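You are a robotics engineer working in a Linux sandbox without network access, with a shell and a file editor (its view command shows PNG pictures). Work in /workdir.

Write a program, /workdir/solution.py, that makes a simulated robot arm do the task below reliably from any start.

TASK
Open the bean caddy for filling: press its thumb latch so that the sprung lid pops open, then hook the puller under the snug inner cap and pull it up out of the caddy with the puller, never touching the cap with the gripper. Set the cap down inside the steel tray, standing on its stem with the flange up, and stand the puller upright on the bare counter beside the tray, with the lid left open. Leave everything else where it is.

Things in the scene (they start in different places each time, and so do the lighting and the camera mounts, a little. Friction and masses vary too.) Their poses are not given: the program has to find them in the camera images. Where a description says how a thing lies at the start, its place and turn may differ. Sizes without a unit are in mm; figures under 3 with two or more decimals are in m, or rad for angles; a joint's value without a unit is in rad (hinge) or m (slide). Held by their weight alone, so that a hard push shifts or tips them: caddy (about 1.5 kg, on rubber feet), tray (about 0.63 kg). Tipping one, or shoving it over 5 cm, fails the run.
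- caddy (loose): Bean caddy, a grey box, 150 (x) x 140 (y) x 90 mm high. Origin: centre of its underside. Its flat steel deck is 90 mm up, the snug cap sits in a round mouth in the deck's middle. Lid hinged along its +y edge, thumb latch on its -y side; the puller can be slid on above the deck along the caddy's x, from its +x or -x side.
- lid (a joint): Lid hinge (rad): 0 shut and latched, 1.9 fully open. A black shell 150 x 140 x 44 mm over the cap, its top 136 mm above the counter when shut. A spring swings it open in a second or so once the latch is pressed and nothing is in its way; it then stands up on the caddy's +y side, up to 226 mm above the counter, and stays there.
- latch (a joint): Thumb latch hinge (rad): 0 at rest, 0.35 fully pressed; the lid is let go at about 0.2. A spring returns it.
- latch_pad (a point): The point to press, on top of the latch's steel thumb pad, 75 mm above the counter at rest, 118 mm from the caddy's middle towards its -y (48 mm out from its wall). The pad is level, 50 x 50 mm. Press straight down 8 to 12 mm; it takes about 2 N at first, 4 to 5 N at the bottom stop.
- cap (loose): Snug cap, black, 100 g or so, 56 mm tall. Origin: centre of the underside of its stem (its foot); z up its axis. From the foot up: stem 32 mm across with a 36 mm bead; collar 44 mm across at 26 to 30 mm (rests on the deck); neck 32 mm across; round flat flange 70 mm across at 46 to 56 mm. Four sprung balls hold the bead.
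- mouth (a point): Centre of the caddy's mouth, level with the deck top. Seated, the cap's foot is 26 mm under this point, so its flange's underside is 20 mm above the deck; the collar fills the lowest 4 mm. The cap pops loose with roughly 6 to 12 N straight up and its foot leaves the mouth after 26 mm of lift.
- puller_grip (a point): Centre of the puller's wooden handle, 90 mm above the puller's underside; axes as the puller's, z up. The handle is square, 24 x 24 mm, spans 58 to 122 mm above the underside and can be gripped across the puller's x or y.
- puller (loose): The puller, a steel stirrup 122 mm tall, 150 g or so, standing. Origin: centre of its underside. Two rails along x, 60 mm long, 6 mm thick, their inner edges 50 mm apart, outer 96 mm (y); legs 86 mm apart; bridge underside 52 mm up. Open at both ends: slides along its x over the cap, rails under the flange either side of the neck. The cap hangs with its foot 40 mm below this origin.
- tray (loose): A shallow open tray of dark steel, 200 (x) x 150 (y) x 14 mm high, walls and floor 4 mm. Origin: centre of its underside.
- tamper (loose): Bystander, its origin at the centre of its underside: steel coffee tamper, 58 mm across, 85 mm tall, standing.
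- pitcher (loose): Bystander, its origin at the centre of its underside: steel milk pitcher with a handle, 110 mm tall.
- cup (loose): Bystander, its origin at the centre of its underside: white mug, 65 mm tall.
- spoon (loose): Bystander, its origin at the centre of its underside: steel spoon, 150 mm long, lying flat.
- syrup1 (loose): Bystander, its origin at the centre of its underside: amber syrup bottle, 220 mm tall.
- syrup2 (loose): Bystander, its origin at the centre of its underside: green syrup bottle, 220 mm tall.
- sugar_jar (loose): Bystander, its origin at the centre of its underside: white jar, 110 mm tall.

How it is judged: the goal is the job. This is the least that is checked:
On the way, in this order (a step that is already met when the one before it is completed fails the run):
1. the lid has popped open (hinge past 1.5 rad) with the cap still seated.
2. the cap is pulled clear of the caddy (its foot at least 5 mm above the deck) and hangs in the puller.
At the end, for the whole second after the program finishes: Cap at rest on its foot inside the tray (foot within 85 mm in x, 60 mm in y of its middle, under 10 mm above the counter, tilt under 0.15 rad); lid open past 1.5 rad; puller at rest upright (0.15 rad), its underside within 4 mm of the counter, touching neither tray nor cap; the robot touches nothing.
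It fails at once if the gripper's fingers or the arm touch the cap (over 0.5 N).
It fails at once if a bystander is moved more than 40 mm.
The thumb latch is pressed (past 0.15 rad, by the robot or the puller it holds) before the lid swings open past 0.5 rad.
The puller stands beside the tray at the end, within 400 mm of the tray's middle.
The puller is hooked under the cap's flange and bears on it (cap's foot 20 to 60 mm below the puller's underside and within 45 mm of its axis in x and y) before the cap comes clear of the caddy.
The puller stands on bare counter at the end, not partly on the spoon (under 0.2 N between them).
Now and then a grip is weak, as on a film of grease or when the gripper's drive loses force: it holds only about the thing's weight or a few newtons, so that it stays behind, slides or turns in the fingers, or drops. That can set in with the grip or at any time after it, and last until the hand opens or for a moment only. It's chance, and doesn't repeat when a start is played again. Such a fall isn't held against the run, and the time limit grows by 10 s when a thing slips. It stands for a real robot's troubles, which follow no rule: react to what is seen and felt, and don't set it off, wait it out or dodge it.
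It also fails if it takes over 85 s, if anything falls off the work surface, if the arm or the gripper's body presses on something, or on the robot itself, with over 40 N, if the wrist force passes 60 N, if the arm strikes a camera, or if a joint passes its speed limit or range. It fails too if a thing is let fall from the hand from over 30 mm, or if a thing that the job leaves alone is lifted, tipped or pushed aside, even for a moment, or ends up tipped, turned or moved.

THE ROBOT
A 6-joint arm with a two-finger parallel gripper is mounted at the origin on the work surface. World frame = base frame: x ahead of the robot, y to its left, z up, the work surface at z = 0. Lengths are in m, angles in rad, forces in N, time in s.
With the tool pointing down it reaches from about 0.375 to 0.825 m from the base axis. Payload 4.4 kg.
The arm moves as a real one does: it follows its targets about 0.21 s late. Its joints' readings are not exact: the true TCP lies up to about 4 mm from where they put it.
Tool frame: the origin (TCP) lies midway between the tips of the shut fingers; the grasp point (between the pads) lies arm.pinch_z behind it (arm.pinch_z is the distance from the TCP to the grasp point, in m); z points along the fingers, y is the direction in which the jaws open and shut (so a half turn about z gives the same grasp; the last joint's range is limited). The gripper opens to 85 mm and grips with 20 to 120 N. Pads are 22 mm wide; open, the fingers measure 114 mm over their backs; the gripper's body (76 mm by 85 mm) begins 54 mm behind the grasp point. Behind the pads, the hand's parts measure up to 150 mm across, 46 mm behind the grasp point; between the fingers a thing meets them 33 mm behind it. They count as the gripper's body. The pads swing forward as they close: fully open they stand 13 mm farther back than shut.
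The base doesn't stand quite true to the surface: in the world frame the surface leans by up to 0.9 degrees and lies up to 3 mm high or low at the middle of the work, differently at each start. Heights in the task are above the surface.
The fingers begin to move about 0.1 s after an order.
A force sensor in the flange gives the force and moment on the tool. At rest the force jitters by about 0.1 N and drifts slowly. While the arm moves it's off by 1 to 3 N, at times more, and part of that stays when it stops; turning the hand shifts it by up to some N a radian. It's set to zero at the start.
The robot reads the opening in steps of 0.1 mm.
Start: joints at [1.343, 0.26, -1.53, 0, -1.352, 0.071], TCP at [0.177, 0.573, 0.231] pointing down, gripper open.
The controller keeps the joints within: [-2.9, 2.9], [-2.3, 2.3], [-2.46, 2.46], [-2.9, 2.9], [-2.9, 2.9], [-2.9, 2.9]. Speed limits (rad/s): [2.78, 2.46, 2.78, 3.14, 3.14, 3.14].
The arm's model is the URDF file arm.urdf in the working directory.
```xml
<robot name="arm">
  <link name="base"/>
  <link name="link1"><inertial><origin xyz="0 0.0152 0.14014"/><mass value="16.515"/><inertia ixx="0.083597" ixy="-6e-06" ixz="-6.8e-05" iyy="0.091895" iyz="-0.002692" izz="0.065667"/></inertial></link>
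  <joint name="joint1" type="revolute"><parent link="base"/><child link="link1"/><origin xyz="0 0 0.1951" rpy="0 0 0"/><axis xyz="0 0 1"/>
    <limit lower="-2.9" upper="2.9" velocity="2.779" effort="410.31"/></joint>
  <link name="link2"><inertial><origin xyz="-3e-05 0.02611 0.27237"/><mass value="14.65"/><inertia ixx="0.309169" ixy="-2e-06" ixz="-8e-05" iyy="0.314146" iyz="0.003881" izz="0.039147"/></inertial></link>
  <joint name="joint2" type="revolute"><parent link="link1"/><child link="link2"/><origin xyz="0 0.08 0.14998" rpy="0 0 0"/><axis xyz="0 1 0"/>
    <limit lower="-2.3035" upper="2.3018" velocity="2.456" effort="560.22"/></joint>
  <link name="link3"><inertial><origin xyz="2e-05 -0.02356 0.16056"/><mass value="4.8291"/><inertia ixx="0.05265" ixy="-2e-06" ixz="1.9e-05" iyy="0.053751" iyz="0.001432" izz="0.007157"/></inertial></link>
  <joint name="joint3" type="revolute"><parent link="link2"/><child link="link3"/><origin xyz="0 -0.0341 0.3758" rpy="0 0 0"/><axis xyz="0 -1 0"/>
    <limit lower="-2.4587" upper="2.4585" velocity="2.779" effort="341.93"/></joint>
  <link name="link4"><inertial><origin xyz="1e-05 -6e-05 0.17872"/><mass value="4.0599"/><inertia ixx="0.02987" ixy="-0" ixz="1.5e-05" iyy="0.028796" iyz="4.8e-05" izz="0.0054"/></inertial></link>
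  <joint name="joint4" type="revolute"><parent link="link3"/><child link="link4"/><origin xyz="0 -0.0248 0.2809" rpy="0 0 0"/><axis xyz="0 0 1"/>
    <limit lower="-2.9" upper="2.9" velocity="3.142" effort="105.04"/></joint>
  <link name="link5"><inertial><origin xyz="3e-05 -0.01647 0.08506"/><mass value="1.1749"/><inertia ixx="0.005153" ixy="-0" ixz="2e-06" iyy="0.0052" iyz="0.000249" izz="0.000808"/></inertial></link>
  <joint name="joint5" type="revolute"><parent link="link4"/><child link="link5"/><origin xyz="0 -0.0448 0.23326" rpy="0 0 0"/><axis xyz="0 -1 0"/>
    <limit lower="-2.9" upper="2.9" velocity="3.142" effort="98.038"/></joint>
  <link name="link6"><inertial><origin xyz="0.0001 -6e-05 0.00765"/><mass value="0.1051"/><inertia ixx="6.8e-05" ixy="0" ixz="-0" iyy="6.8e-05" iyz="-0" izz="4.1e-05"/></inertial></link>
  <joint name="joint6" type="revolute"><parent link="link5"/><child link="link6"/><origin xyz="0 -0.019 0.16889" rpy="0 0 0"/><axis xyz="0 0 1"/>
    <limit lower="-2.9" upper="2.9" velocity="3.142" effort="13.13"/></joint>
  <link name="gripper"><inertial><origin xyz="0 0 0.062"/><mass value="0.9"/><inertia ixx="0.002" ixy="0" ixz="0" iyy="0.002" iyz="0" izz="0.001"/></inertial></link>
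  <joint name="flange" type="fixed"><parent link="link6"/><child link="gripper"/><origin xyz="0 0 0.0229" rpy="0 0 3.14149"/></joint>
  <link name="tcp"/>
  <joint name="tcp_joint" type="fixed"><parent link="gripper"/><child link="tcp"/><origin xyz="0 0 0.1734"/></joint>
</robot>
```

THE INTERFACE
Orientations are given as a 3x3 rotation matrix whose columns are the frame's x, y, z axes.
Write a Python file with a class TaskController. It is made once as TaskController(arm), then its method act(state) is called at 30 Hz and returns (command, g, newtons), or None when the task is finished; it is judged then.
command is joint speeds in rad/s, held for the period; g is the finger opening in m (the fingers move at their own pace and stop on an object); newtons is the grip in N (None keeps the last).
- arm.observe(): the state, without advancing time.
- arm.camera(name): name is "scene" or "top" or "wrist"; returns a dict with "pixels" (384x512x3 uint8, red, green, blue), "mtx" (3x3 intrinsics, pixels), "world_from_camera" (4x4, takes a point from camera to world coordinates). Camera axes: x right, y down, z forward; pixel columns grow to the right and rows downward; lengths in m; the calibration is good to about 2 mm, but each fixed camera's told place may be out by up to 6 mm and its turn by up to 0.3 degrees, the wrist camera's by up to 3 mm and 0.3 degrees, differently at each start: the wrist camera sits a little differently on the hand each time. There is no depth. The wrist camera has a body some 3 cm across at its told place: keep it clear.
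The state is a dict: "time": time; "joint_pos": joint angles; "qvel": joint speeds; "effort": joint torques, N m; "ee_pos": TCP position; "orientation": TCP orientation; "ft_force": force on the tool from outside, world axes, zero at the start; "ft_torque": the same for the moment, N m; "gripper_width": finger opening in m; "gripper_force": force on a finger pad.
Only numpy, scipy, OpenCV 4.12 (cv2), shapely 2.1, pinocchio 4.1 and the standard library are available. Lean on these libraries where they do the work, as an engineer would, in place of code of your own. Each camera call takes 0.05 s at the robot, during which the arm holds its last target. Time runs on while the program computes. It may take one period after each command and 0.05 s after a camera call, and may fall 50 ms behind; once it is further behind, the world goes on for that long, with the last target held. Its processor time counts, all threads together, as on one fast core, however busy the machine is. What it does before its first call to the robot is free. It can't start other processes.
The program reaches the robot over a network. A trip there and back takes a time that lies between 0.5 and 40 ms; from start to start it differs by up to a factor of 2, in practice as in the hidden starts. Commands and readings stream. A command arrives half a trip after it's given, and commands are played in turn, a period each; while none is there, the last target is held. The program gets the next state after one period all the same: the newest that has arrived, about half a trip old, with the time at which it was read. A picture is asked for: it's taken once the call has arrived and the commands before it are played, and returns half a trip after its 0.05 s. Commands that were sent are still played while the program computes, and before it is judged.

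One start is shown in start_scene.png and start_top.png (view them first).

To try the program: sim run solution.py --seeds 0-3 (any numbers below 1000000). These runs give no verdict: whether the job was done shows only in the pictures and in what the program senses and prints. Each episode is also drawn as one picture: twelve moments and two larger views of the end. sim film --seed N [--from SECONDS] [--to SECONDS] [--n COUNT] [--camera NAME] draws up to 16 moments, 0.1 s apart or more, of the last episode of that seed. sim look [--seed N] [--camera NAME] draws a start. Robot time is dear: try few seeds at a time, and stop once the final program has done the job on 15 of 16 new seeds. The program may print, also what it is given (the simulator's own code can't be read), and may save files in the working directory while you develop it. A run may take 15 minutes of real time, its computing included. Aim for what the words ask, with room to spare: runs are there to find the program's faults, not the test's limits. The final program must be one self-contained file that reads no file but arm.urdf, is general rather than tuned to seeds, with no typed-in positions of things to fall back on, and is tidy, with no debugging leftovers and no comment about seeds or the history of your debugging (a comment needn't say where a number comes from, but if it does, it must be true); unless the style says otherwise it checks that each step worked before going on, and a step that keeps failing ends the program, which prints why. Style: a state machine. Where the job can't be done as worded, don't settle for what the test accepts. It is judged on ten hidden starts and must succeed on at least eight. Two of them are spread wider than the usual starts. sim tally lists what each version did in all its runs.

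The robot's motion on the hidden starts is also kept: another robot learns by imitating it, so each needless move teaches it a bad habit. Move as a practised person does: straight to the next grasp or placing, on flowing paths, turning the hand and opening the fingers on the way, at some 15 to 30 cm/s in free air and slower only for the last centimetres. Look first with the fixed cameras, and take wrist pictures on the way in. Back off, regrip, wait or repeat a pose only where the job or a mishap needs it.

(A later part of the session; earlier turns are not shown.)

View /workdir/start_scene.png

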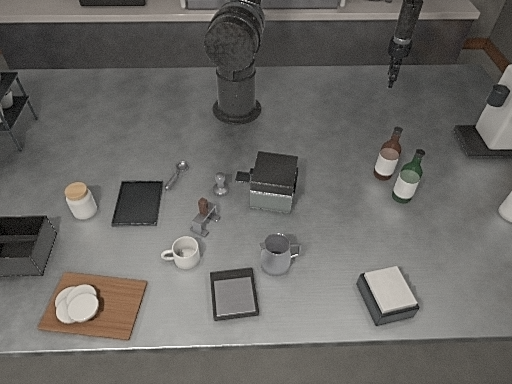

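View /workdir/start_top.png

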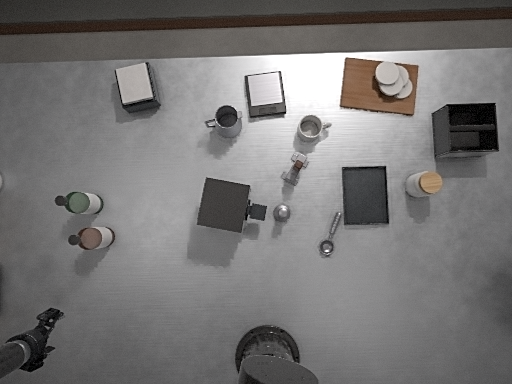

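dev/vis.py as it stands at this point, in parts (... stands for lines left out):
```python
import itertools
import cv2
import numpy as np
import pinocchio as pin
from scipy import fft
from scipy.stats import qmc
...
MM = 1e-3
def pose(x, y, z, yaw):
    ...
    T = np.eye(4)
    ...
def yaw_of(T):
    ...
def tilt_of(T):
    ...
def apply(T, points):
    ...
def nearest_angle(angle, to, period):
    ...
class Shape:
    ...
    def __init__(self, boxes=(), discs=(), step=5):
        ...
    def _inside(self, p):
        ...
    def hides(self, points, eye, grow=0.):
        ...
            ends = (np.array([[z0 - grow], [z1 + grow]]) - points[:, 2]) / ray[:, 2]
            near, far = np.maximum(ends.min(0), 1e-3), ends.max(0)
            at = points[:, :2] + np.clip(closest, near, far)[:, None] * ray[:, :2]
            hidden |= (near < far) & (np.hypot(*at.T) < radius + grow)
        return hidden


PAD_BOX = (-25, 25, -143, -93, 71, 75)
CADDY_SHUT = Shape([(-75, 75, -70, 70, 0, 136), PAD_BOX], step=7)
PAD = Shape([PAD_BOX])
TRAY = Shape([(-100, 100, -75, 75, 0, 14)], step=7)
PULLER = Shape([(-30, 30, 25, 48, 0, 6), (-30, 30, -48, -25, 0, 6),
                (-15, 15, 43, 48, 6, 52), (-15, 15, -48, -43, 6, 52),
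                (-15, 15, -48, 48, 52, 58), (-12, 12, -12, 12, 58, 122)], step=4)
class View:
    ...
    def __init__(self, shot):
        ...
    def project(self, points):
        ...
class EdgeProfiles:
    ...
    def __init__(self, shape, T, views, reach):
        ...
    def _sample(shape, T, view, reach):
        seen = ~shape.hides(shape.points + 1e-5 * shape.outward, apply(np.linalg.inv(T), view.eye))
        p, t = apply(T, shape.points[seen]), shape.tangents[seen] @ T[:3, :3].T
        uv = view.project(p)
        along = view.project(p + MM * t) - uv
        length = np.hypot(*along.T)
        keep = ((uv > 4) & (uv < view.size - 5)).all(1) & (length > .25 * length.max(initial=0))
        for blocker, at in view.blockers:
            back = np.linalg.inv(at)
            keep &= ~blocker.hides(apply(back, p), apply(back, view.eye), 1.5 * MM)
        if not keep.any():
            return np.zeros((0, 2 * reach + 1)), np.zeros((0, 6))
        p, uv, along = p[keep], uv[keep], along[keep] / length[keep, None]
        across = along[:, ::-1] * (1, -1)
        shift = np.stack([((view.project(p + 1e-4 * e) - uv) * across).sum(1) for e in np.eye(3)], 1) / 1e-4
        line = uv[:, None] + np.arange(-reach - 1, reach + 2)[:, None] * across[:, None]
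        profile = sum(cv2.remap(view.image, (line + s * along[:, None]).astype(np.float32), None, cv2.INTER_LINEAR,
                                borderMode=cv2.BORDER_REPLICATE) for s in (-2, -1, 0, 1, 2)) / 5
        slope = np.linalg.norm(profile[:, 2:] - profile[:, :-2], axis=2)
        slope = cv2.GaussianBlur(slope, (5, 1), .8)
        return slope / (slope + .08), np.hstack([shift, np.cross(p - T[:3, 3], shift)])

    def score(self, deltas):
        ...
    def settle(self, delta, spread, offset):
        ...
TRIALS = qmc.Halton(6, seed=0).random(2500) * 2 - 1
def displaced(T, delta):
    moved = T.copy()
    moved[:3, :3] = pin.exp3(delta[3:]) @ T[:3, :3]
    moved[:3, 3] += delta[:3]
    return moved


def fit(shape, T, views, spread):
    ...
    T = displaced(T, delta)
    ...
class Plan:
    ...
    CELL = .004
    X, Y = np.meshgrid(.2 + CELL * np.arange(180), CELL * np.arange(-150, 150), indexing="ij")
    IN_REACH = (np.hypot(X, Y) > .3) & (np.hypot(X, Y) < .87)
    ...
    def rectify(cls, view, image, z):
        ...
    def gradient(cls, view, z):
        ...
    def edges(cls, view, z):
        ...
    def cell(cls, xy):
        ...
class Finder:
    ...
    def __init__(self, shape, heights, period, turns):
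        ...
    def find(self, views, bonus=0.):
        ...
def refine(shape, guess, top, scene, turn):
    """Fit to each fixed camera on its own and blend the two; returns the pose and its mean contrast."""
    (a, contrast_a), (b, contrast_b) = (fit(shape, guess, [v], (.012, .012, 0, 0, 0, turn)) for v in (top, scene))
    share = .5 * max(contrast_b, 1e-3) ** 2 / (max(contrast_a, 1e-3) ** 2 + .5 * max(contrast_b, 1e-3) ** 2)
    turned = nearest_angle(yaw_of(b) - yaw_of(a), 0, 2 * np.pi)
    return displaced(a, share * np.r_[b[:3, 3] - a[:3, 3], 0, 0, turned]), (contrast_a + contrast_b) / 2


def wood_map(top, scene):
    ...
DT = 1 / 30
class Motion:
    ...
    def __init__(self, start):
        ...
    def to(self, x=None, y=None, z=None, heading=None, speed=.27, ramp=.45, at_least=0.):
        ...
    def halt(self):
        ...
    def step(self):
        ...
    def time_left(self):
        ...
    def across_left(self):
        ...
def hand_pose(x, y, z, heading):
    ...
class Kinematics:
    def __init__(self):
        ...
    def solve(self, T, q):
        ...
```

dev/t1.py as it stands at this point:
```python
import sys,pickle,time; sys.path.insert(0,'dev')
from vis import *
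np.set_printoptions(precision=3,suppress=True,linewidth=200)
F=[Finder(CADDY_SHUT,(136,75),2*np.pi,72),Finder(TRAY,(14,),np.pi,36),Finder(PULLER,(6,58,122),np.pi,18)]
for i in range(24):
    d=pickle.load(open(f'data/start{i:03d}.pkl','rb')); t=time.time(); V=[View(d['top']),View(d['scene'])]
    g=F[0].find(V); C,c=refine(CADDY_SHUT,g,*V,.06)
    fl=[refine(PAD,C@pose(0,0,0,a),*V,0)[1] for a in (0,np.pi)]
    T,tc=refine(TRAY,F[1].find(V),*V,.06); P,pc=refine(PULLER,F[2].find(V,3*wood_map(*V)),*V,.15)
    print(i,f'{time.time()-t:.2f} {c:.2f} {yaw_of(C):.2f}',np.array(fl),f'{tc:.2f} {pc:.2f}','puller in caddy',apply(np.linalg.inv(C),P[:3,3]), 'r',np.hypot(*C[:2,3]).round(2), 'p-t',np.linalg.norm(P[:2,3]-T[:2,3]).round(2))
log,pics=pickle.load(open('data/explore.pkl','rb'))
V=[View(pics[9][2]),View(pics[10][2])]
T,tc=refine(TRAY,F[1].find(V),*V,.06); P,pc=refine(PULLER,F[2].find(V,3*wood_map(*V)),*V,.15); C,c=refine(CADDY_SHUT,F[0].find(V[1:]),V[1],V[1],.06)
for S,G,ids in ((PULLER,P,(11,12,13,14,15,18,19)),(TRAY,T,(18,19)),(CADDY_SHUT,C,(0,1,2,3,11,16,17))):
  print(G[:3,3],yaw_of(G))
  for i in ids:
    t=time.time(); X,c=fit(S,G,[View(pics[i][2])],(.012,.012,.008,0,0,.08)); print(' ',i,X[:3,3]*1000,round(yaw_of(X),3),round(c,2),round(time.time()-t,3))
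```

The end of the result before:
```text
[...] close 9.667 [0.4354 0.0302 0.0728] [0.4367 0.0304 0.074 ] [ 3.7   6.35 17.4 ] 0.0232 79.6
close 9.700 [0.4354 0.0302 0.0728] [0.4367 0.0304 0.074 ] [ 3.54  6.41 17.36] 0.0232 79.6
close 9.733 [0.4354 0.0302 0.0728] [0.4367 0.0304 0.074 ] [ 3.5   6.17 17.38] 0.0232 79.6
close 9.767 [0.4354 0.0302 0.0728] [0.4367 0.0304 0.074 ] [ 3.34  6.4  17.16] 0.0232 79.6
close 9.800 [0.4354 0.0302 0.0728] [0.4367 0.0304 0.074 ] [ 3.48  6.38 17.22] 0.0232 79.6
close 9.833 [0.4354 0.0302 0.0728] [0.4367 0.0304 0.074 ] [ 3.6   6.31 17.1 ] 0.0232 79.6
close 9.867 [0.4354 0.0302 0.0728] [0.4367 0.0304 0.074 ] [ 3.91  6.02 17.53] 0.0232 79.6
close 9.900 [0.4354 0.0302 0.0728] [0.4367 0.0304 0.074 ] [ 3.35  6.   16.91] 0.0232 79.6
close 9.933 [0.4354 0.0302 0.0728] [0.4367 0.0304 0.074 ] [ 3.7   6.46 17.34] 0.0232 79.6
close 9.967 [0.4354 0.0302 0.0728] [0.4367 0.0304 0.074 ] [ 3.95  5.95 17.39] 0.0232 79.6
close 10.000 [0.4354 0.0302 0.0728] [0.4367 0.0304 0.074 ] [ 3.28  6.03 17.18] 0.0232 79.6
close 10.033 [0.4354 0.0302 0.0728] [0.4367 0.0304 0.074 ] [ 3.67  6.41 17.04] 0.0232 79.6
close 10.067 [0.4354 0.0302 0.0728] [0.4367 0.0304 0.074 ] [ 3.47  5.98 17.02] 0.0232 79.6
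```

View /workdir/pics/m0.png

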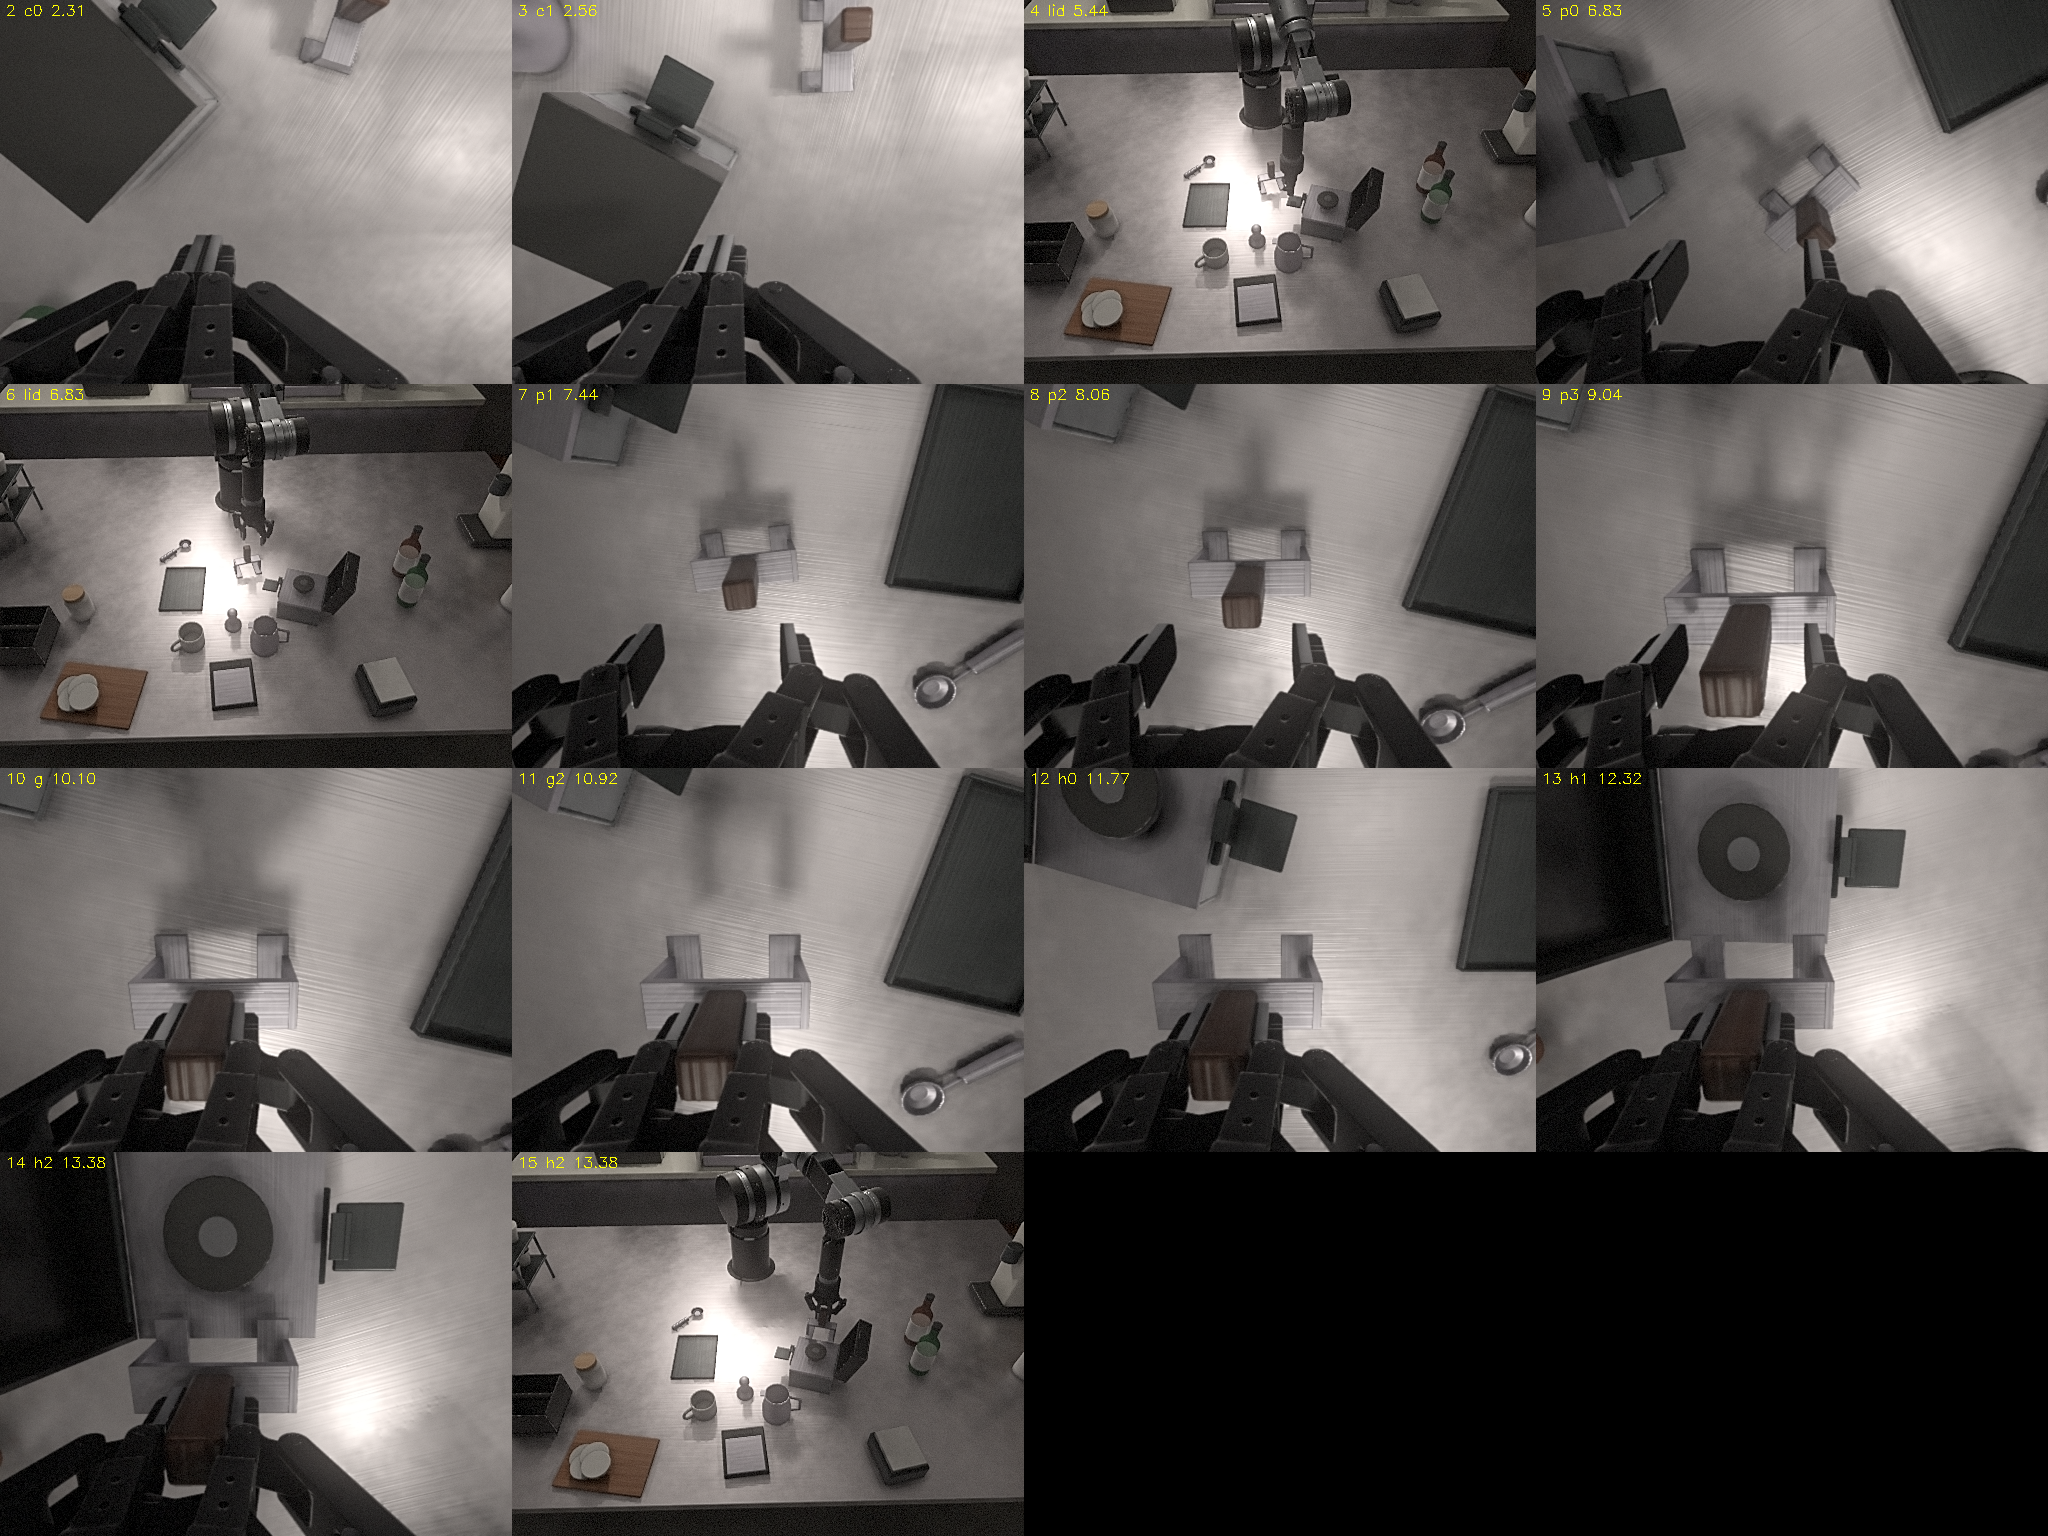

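```bash
cd /workdir; cat > dev/t2.py <<'E'
import sys,pickle,time; sys.path.insert(0,'dev')
from vis import *
np.set_printoptions(precision=1,suppress=True,linewidth=200)
OPEN=Shape([(-75,75,-70,70,0,90),PAD_BOX],[(35,110,120),(13,119,120.1)])
def ov(p,items,x,y,w,h,s):
    im=cv2.resize(((p['pixels'][y:y+h,x:x+w,::-1]/255)**.7*255).astype(np.uint8),None,fx=s,fy=s,interpolation=cv2.INTER_CUBIC); v=View(p)
    for shape,T in items:
        seen=~shape.hides(shape.points+1e-5*shape.outward,apply(np.linalg.inv(T),v.eye))
        for u in v.project(apply(T,shape.points[seen])): cv2.circle(im,(int(((u[0]-x)+.5)*s),int(((u[1]-y)+.5)*s)),1,(0,255,0),-1)
    return im
if __name__=='__main__':
 out=[]
 for f in ('517','556'):
  log,pics=pickle.load(open(f'data/ex2_{f}.pkl','rb')); E=pics[-1][4]
  zc=[s['ee_pos'][2] for s,p,t in log if t=='press' and s['gripper_force']>0][0]; print('touch',zc*1000-75)
  R={}
  for S,G,ids in ((CADDY_SHUT,E['C'],(2,3)),(PAD,E['C'],(3,5,12,13,14)),(OPEN,E['C'],(12,13,14)),(PULLER,E['P'],(5,7,8,9,10))):
    for i in ids:
        X,c=fit(S,G,[View(pics[i][2])],(.008,.008,.01,0,0,.04)); print(' ',i,X[:3,3]*1000,round(yaw_of(X),3),round(c,2)); R[S,i]=X
    print()
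  out.append(np.hstack([ov(pics[14][2],[(OPEN,R[OPEN,14])],90,0,320,220,3),ov(pics[10][2],[(PULLER,R[PULLER,10])],100,150,240,165,4)]))
  if f=='556': out.append(np.hstack([ov(pics[3][2],[(CADDY_SHUT,R[CADDY_SHUT,3])],0,30,320,220,3),ov(pics[6][2],[(OPEN,R[OPEN,14])],260,140,120,83,8)[:660]]))
 cv2.imwrite('pics/m0.png',np.vstack(out))
E
python3 dev/t2.py
```

View /workdir/pics/m0.png

```text
touch 0.09919454542394135
  2 [607.2 211.5  -4.5] -0.296 0.23
  3 [607.5 212.5  -6. ] -0.301 0.22

  3 [609.3 219.9  -7.4] -0.295 0.37
  5 [608.8 221.1  -5.6] -0.295 0.31
  12 [609.1 221.5  -6.9] -0.295 0.34
  13 [608.6 219.9  -7.5] -0.291 0.25
  14 [608.7 220.1  -5.8] -0.291 0.22

  12 [606.6 213.8  -2.4] -0.296 0.16
  13 [606.7 212.6  -1.6] -0.298 0.2
  14 [606.6 212.4  -1.7] -0.296 0.18

  5 [435.8  29.4  -2.2] 0.227 0.16
  7 [434.   30.7 -11.9] 0.23 0.18
  8 [435.7  30.8  -4.8] 0.22 0.17
  9 [437.2  30.6  -0.6] 0.231 0.14
  10 [437.5  31.1  -0.1] 0.234 0.14

touch -3.618506611042079
  2 [624.5 251.4  -2.7] 0.059 0.25
  3 [624.6 252.6  -3.4] 0.055 0.25

  3 [624.2 260.6  -5.9] 0.058 0.32
  5 [631.7 263.1  -3.1] 0.041 0.16
  12 [624.3 262.1  -5.5] 0.056 0.31
  13 [624.4 260.9  -6.7] 0.055 0.27
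  14 [624.3 260.6  -6.2] 0.056 0.26

  12 [624.9 253.8  -3.6] 0.054 0.19
  13 [624.4 252.   -4.7] 0.058 0.22
  14 [624.6 251.8  -3.7] 0.057 0.2

  5 [511.5 -94.4  -7.8] 2.796 0.12
  7 [512.4 -93.2  -3.7] 2.795 0.16
  8 [511.6 -92.8  -6.6] 2.789 0.13
  9 [511.9 -93.2  -5.1] 2.796 0.12
  10 [512.9 -91.9  -4.5] 2.802 0.13
```

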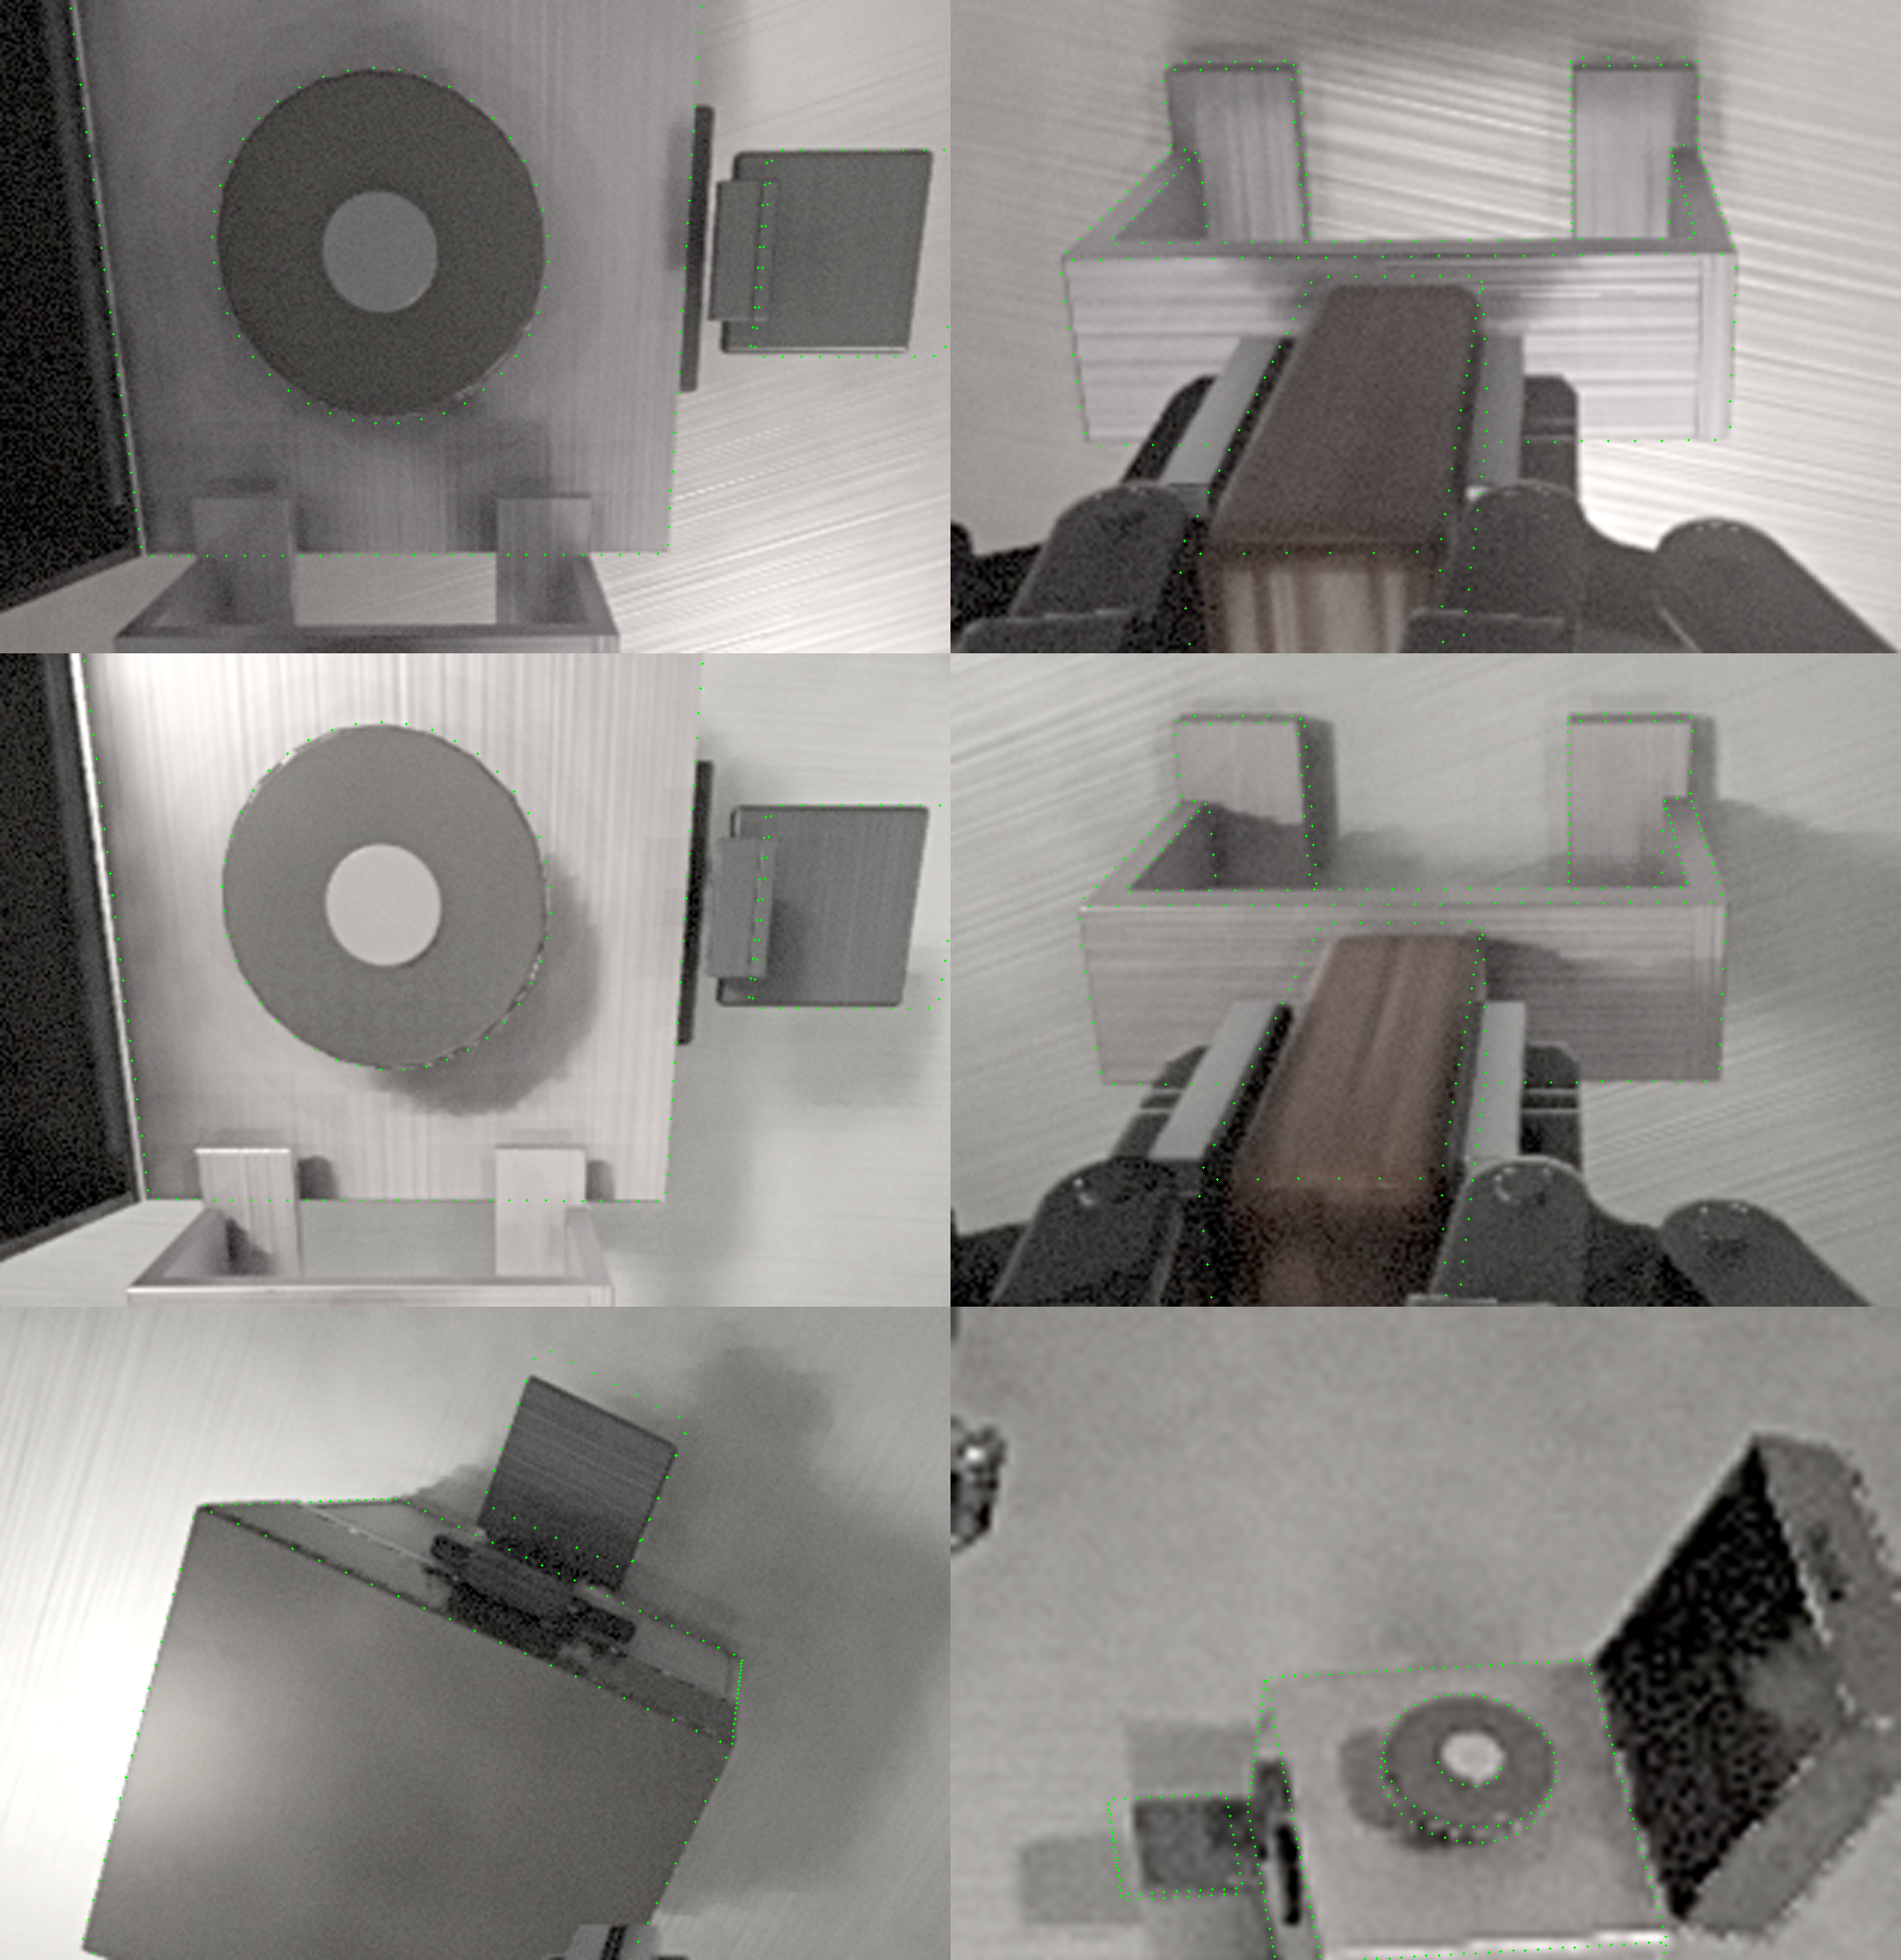

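```bash
cd /workdir; python3 - <<'E'
s=open('dev/vis.py').read()
s=s.replace("(-25, 25, -143, -93, 71, 75)","(-24.7, 24.7, -134.7, -85.3, 71, 75)")
s=s.replace("np.hstack([shift, np.cross(p - T[:3, 3], shift)])","np.hstack([shift @ T[:3, :3], np.cross(p - T[:3, 3], shift) @ T[:3, :3]])")
s=s.replace('''    moved = T.copy()
    moved[:3, :3] = pin.exp3(delta[3:]) @ T[:3, :3]
    moved[:3, 3] += delta[:3]
    return moved''','''    """T shifted by delta[:3] and turned by delta[3:], both in its own axes."""
    return T @ pin.SE3(pin.exp3(np.array(delta[3:], float)), np.array(delta[:3], float)).homogeneous''')
s=s.replace("np.r_[b[:3, 3] - a[:3, 3], 0, 0, turned]","np.r_[apply(np.linalg.inv(a), b[:3, 3]), 0, 0, turned]")
open('dev/vis.py','w').write(s)
E
sed -i 's/\[(35,110,120),(13,119,120.1)\]/[(34.6,110,120),(12,119,120.5)]/' dev/t2.py; export OMP_NUM_THREADS=1; python3 dev/t2.py; python3 dev/t1.py | head -24 | cut -c1-50
cat > dev/t3.py <<'E'
import sys,pickle,time; sys.path.insert(0,'dev')
from vis import *
ims=[]
for i in range(24):
    d=pickle.load(open(f'data/start{i:03d}.pkl','rb')); V=View(d['top'])
    g=Plan.rectify(V,V.grey,0); m=np.abs(Plan.gradient(V,0))
    sm=cv2.GaussianBlur(m,(0,0),1)
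    im=cv2.cvtColor(np.clip(np.exp(g)-30,0,255).astype(np.uint8),8)
    im[sm>.06,1]=200; im[sm>.09]=(0,0,255)
    ims.append(cv2.resize(im[::-1,::-1][:,100:],None,fx=1.6,fy=1.6,interpolation=0))
cv2.imwrite('pics/m0.png',np.vstack([np.hstack(ims[i*6:i*6+6]) for i in range(4)]))
E
python3 dev/t3.py
```

View /workdir/pics/m0.png

```text
touch 0.09919454542394135
  2 [607.2 211.6  -4.7] -0.298 0.24
  3 [607.1 211.9  -5.3] -0.3 0.29

  3 [606.1 212.   -4.1] -0.295 0.37
  5 [606.1 212.2  -3.1] -0.294 0.3
  12 [606.6 213.7  -3.4] -0.295 0.35
  13 [608.5 219.   -4.2] -0.293 0.22
  14 [606.8 213.6  -2.4] -0.292 0.23

  12 [606.6 213.6  -2.4] -0.297 0.23
  13 [607.  212.7  -1.9] -0.297 0.27
  14 [607.1 212.5  -2.3] -0.298 0.25

  5 [435.8  29.4  -2.2] 0.226 0.16
  7 [432.9  31.3 -16.7] 0.234 0.18
  8 [434.5  30.6 -10.2] 0.232 0.18
  9 [437.1  30.6  -0.8] 0.228 0.15
  10 [437.5  31.1  -0.1] 0.235 0.14

touch -3.618506611042079
  2 [624.3 251.2  -2.4] 0.056 0.27
  3 [624.4 252.3  -3. ] 0.056 0.28

  3 [624.1 252.3  -2.7] 0.058 0.32
  5 [631.2 255.6  -4.2] 0.048 0.17
  12 [624.6 253.5  -2.5] 0.055 0.31
  13 [624.6 260.3  -3.3] 0.053 0.22
  14 [624.5 259.5  -2.8] 0.054 0.21

  12 [624.6 253.6  -2.9] 0.056 0.27
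  13 [624.6 252.6  -3.1] 0.057 0.26
  14 [624.5 252.3  -2.6] 0.057 0.26

  5 [511.3 -94.5  -8.4] 2.799 0.12
  7 [512.4 -93.2  -3.7] 2.795 0.17
  8 [511.  -92.7  -9.2] 2.779 0.13
  9 [511.9 -93.3  -5. ] 2.796 0.12
  10 [512.8 -91.9  -4.5] 2.802 0.12

0 0.62 0.30 -0.34 [0.314 0.173] 0.28 0.15 puller i
1 0.62 0.30 0.31 [0.273 0.155] 0.32 0.18 puller in
2 0.63 0.29 -0.04 [0.328 0.151] 0.29 0.15 puller i
3 0.61 0.33 -0.30 [0.354 0.123] 0.39 0.24 puller i
4 0.55 0.25 0.06 [0.316 0.147] 0.31 0.15 puller in
5 0.58 0.27 0.14 [0.252 0.154] 0.30 0.15 puller in
6 0.58 0.34 -0.08 [0.324 0.172] 0.35 0.19 puller i
7 0.54 0.29 -0.19 [0.3   0.141] 0.31 0.19 puller i
8 0.53 0.28 -0.00 [0.31 0.18] 0.29 0.14 puller in 
9 0.56 0.29 -0.25 [0.338 0.195] 0.34 0.15 puller i
10 0.54 0.31 0.12 [0.279 0.154] 0.33 0.19 puller i
11 0.55 0.30 -0.33 [0.338 0.158] 0.33 0.21 puller 
12 0.55 0.28 -0.17 [0.295 0.153] 0.35 0.15 puller 
13 0.64 0.31 -0.22 [0.368 0.144] 0.31 0.16 puller 
14 0.65 0.28 0.26 [0.35  0.137] 0.33 0.16 puller i
15 0.65 0.32 -0.11 [0.339 0.152] 0.34 0.16 puller 
16 0.57 0.30 -0.09 [0.244 0.156] 0.34 0.17 puller 
17 0.57 0.28 0.08 [0.293 0.176] 0.35 0.16 puller i
18 0.57 0.34 -0.29 [0.35  0.156] 0.31 0.19 puller 
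19 0.54 0.26 0.02 [0.338 0.163] 0.34 0.17 puller i
20 0.63 0.31 -0.04 [0.371 0.152] 0.34 0.17 puller 
21 0.63 0.28 -0.29 [0.301 0.136] 0.31 0.15 puller 
22 0.62 0.26 0.03 [0.304 0.162] 0.33 0.16 puller i
23 0.59 0.30 -0.28 [0.325 0.134] 0.33 0.20 puller
```

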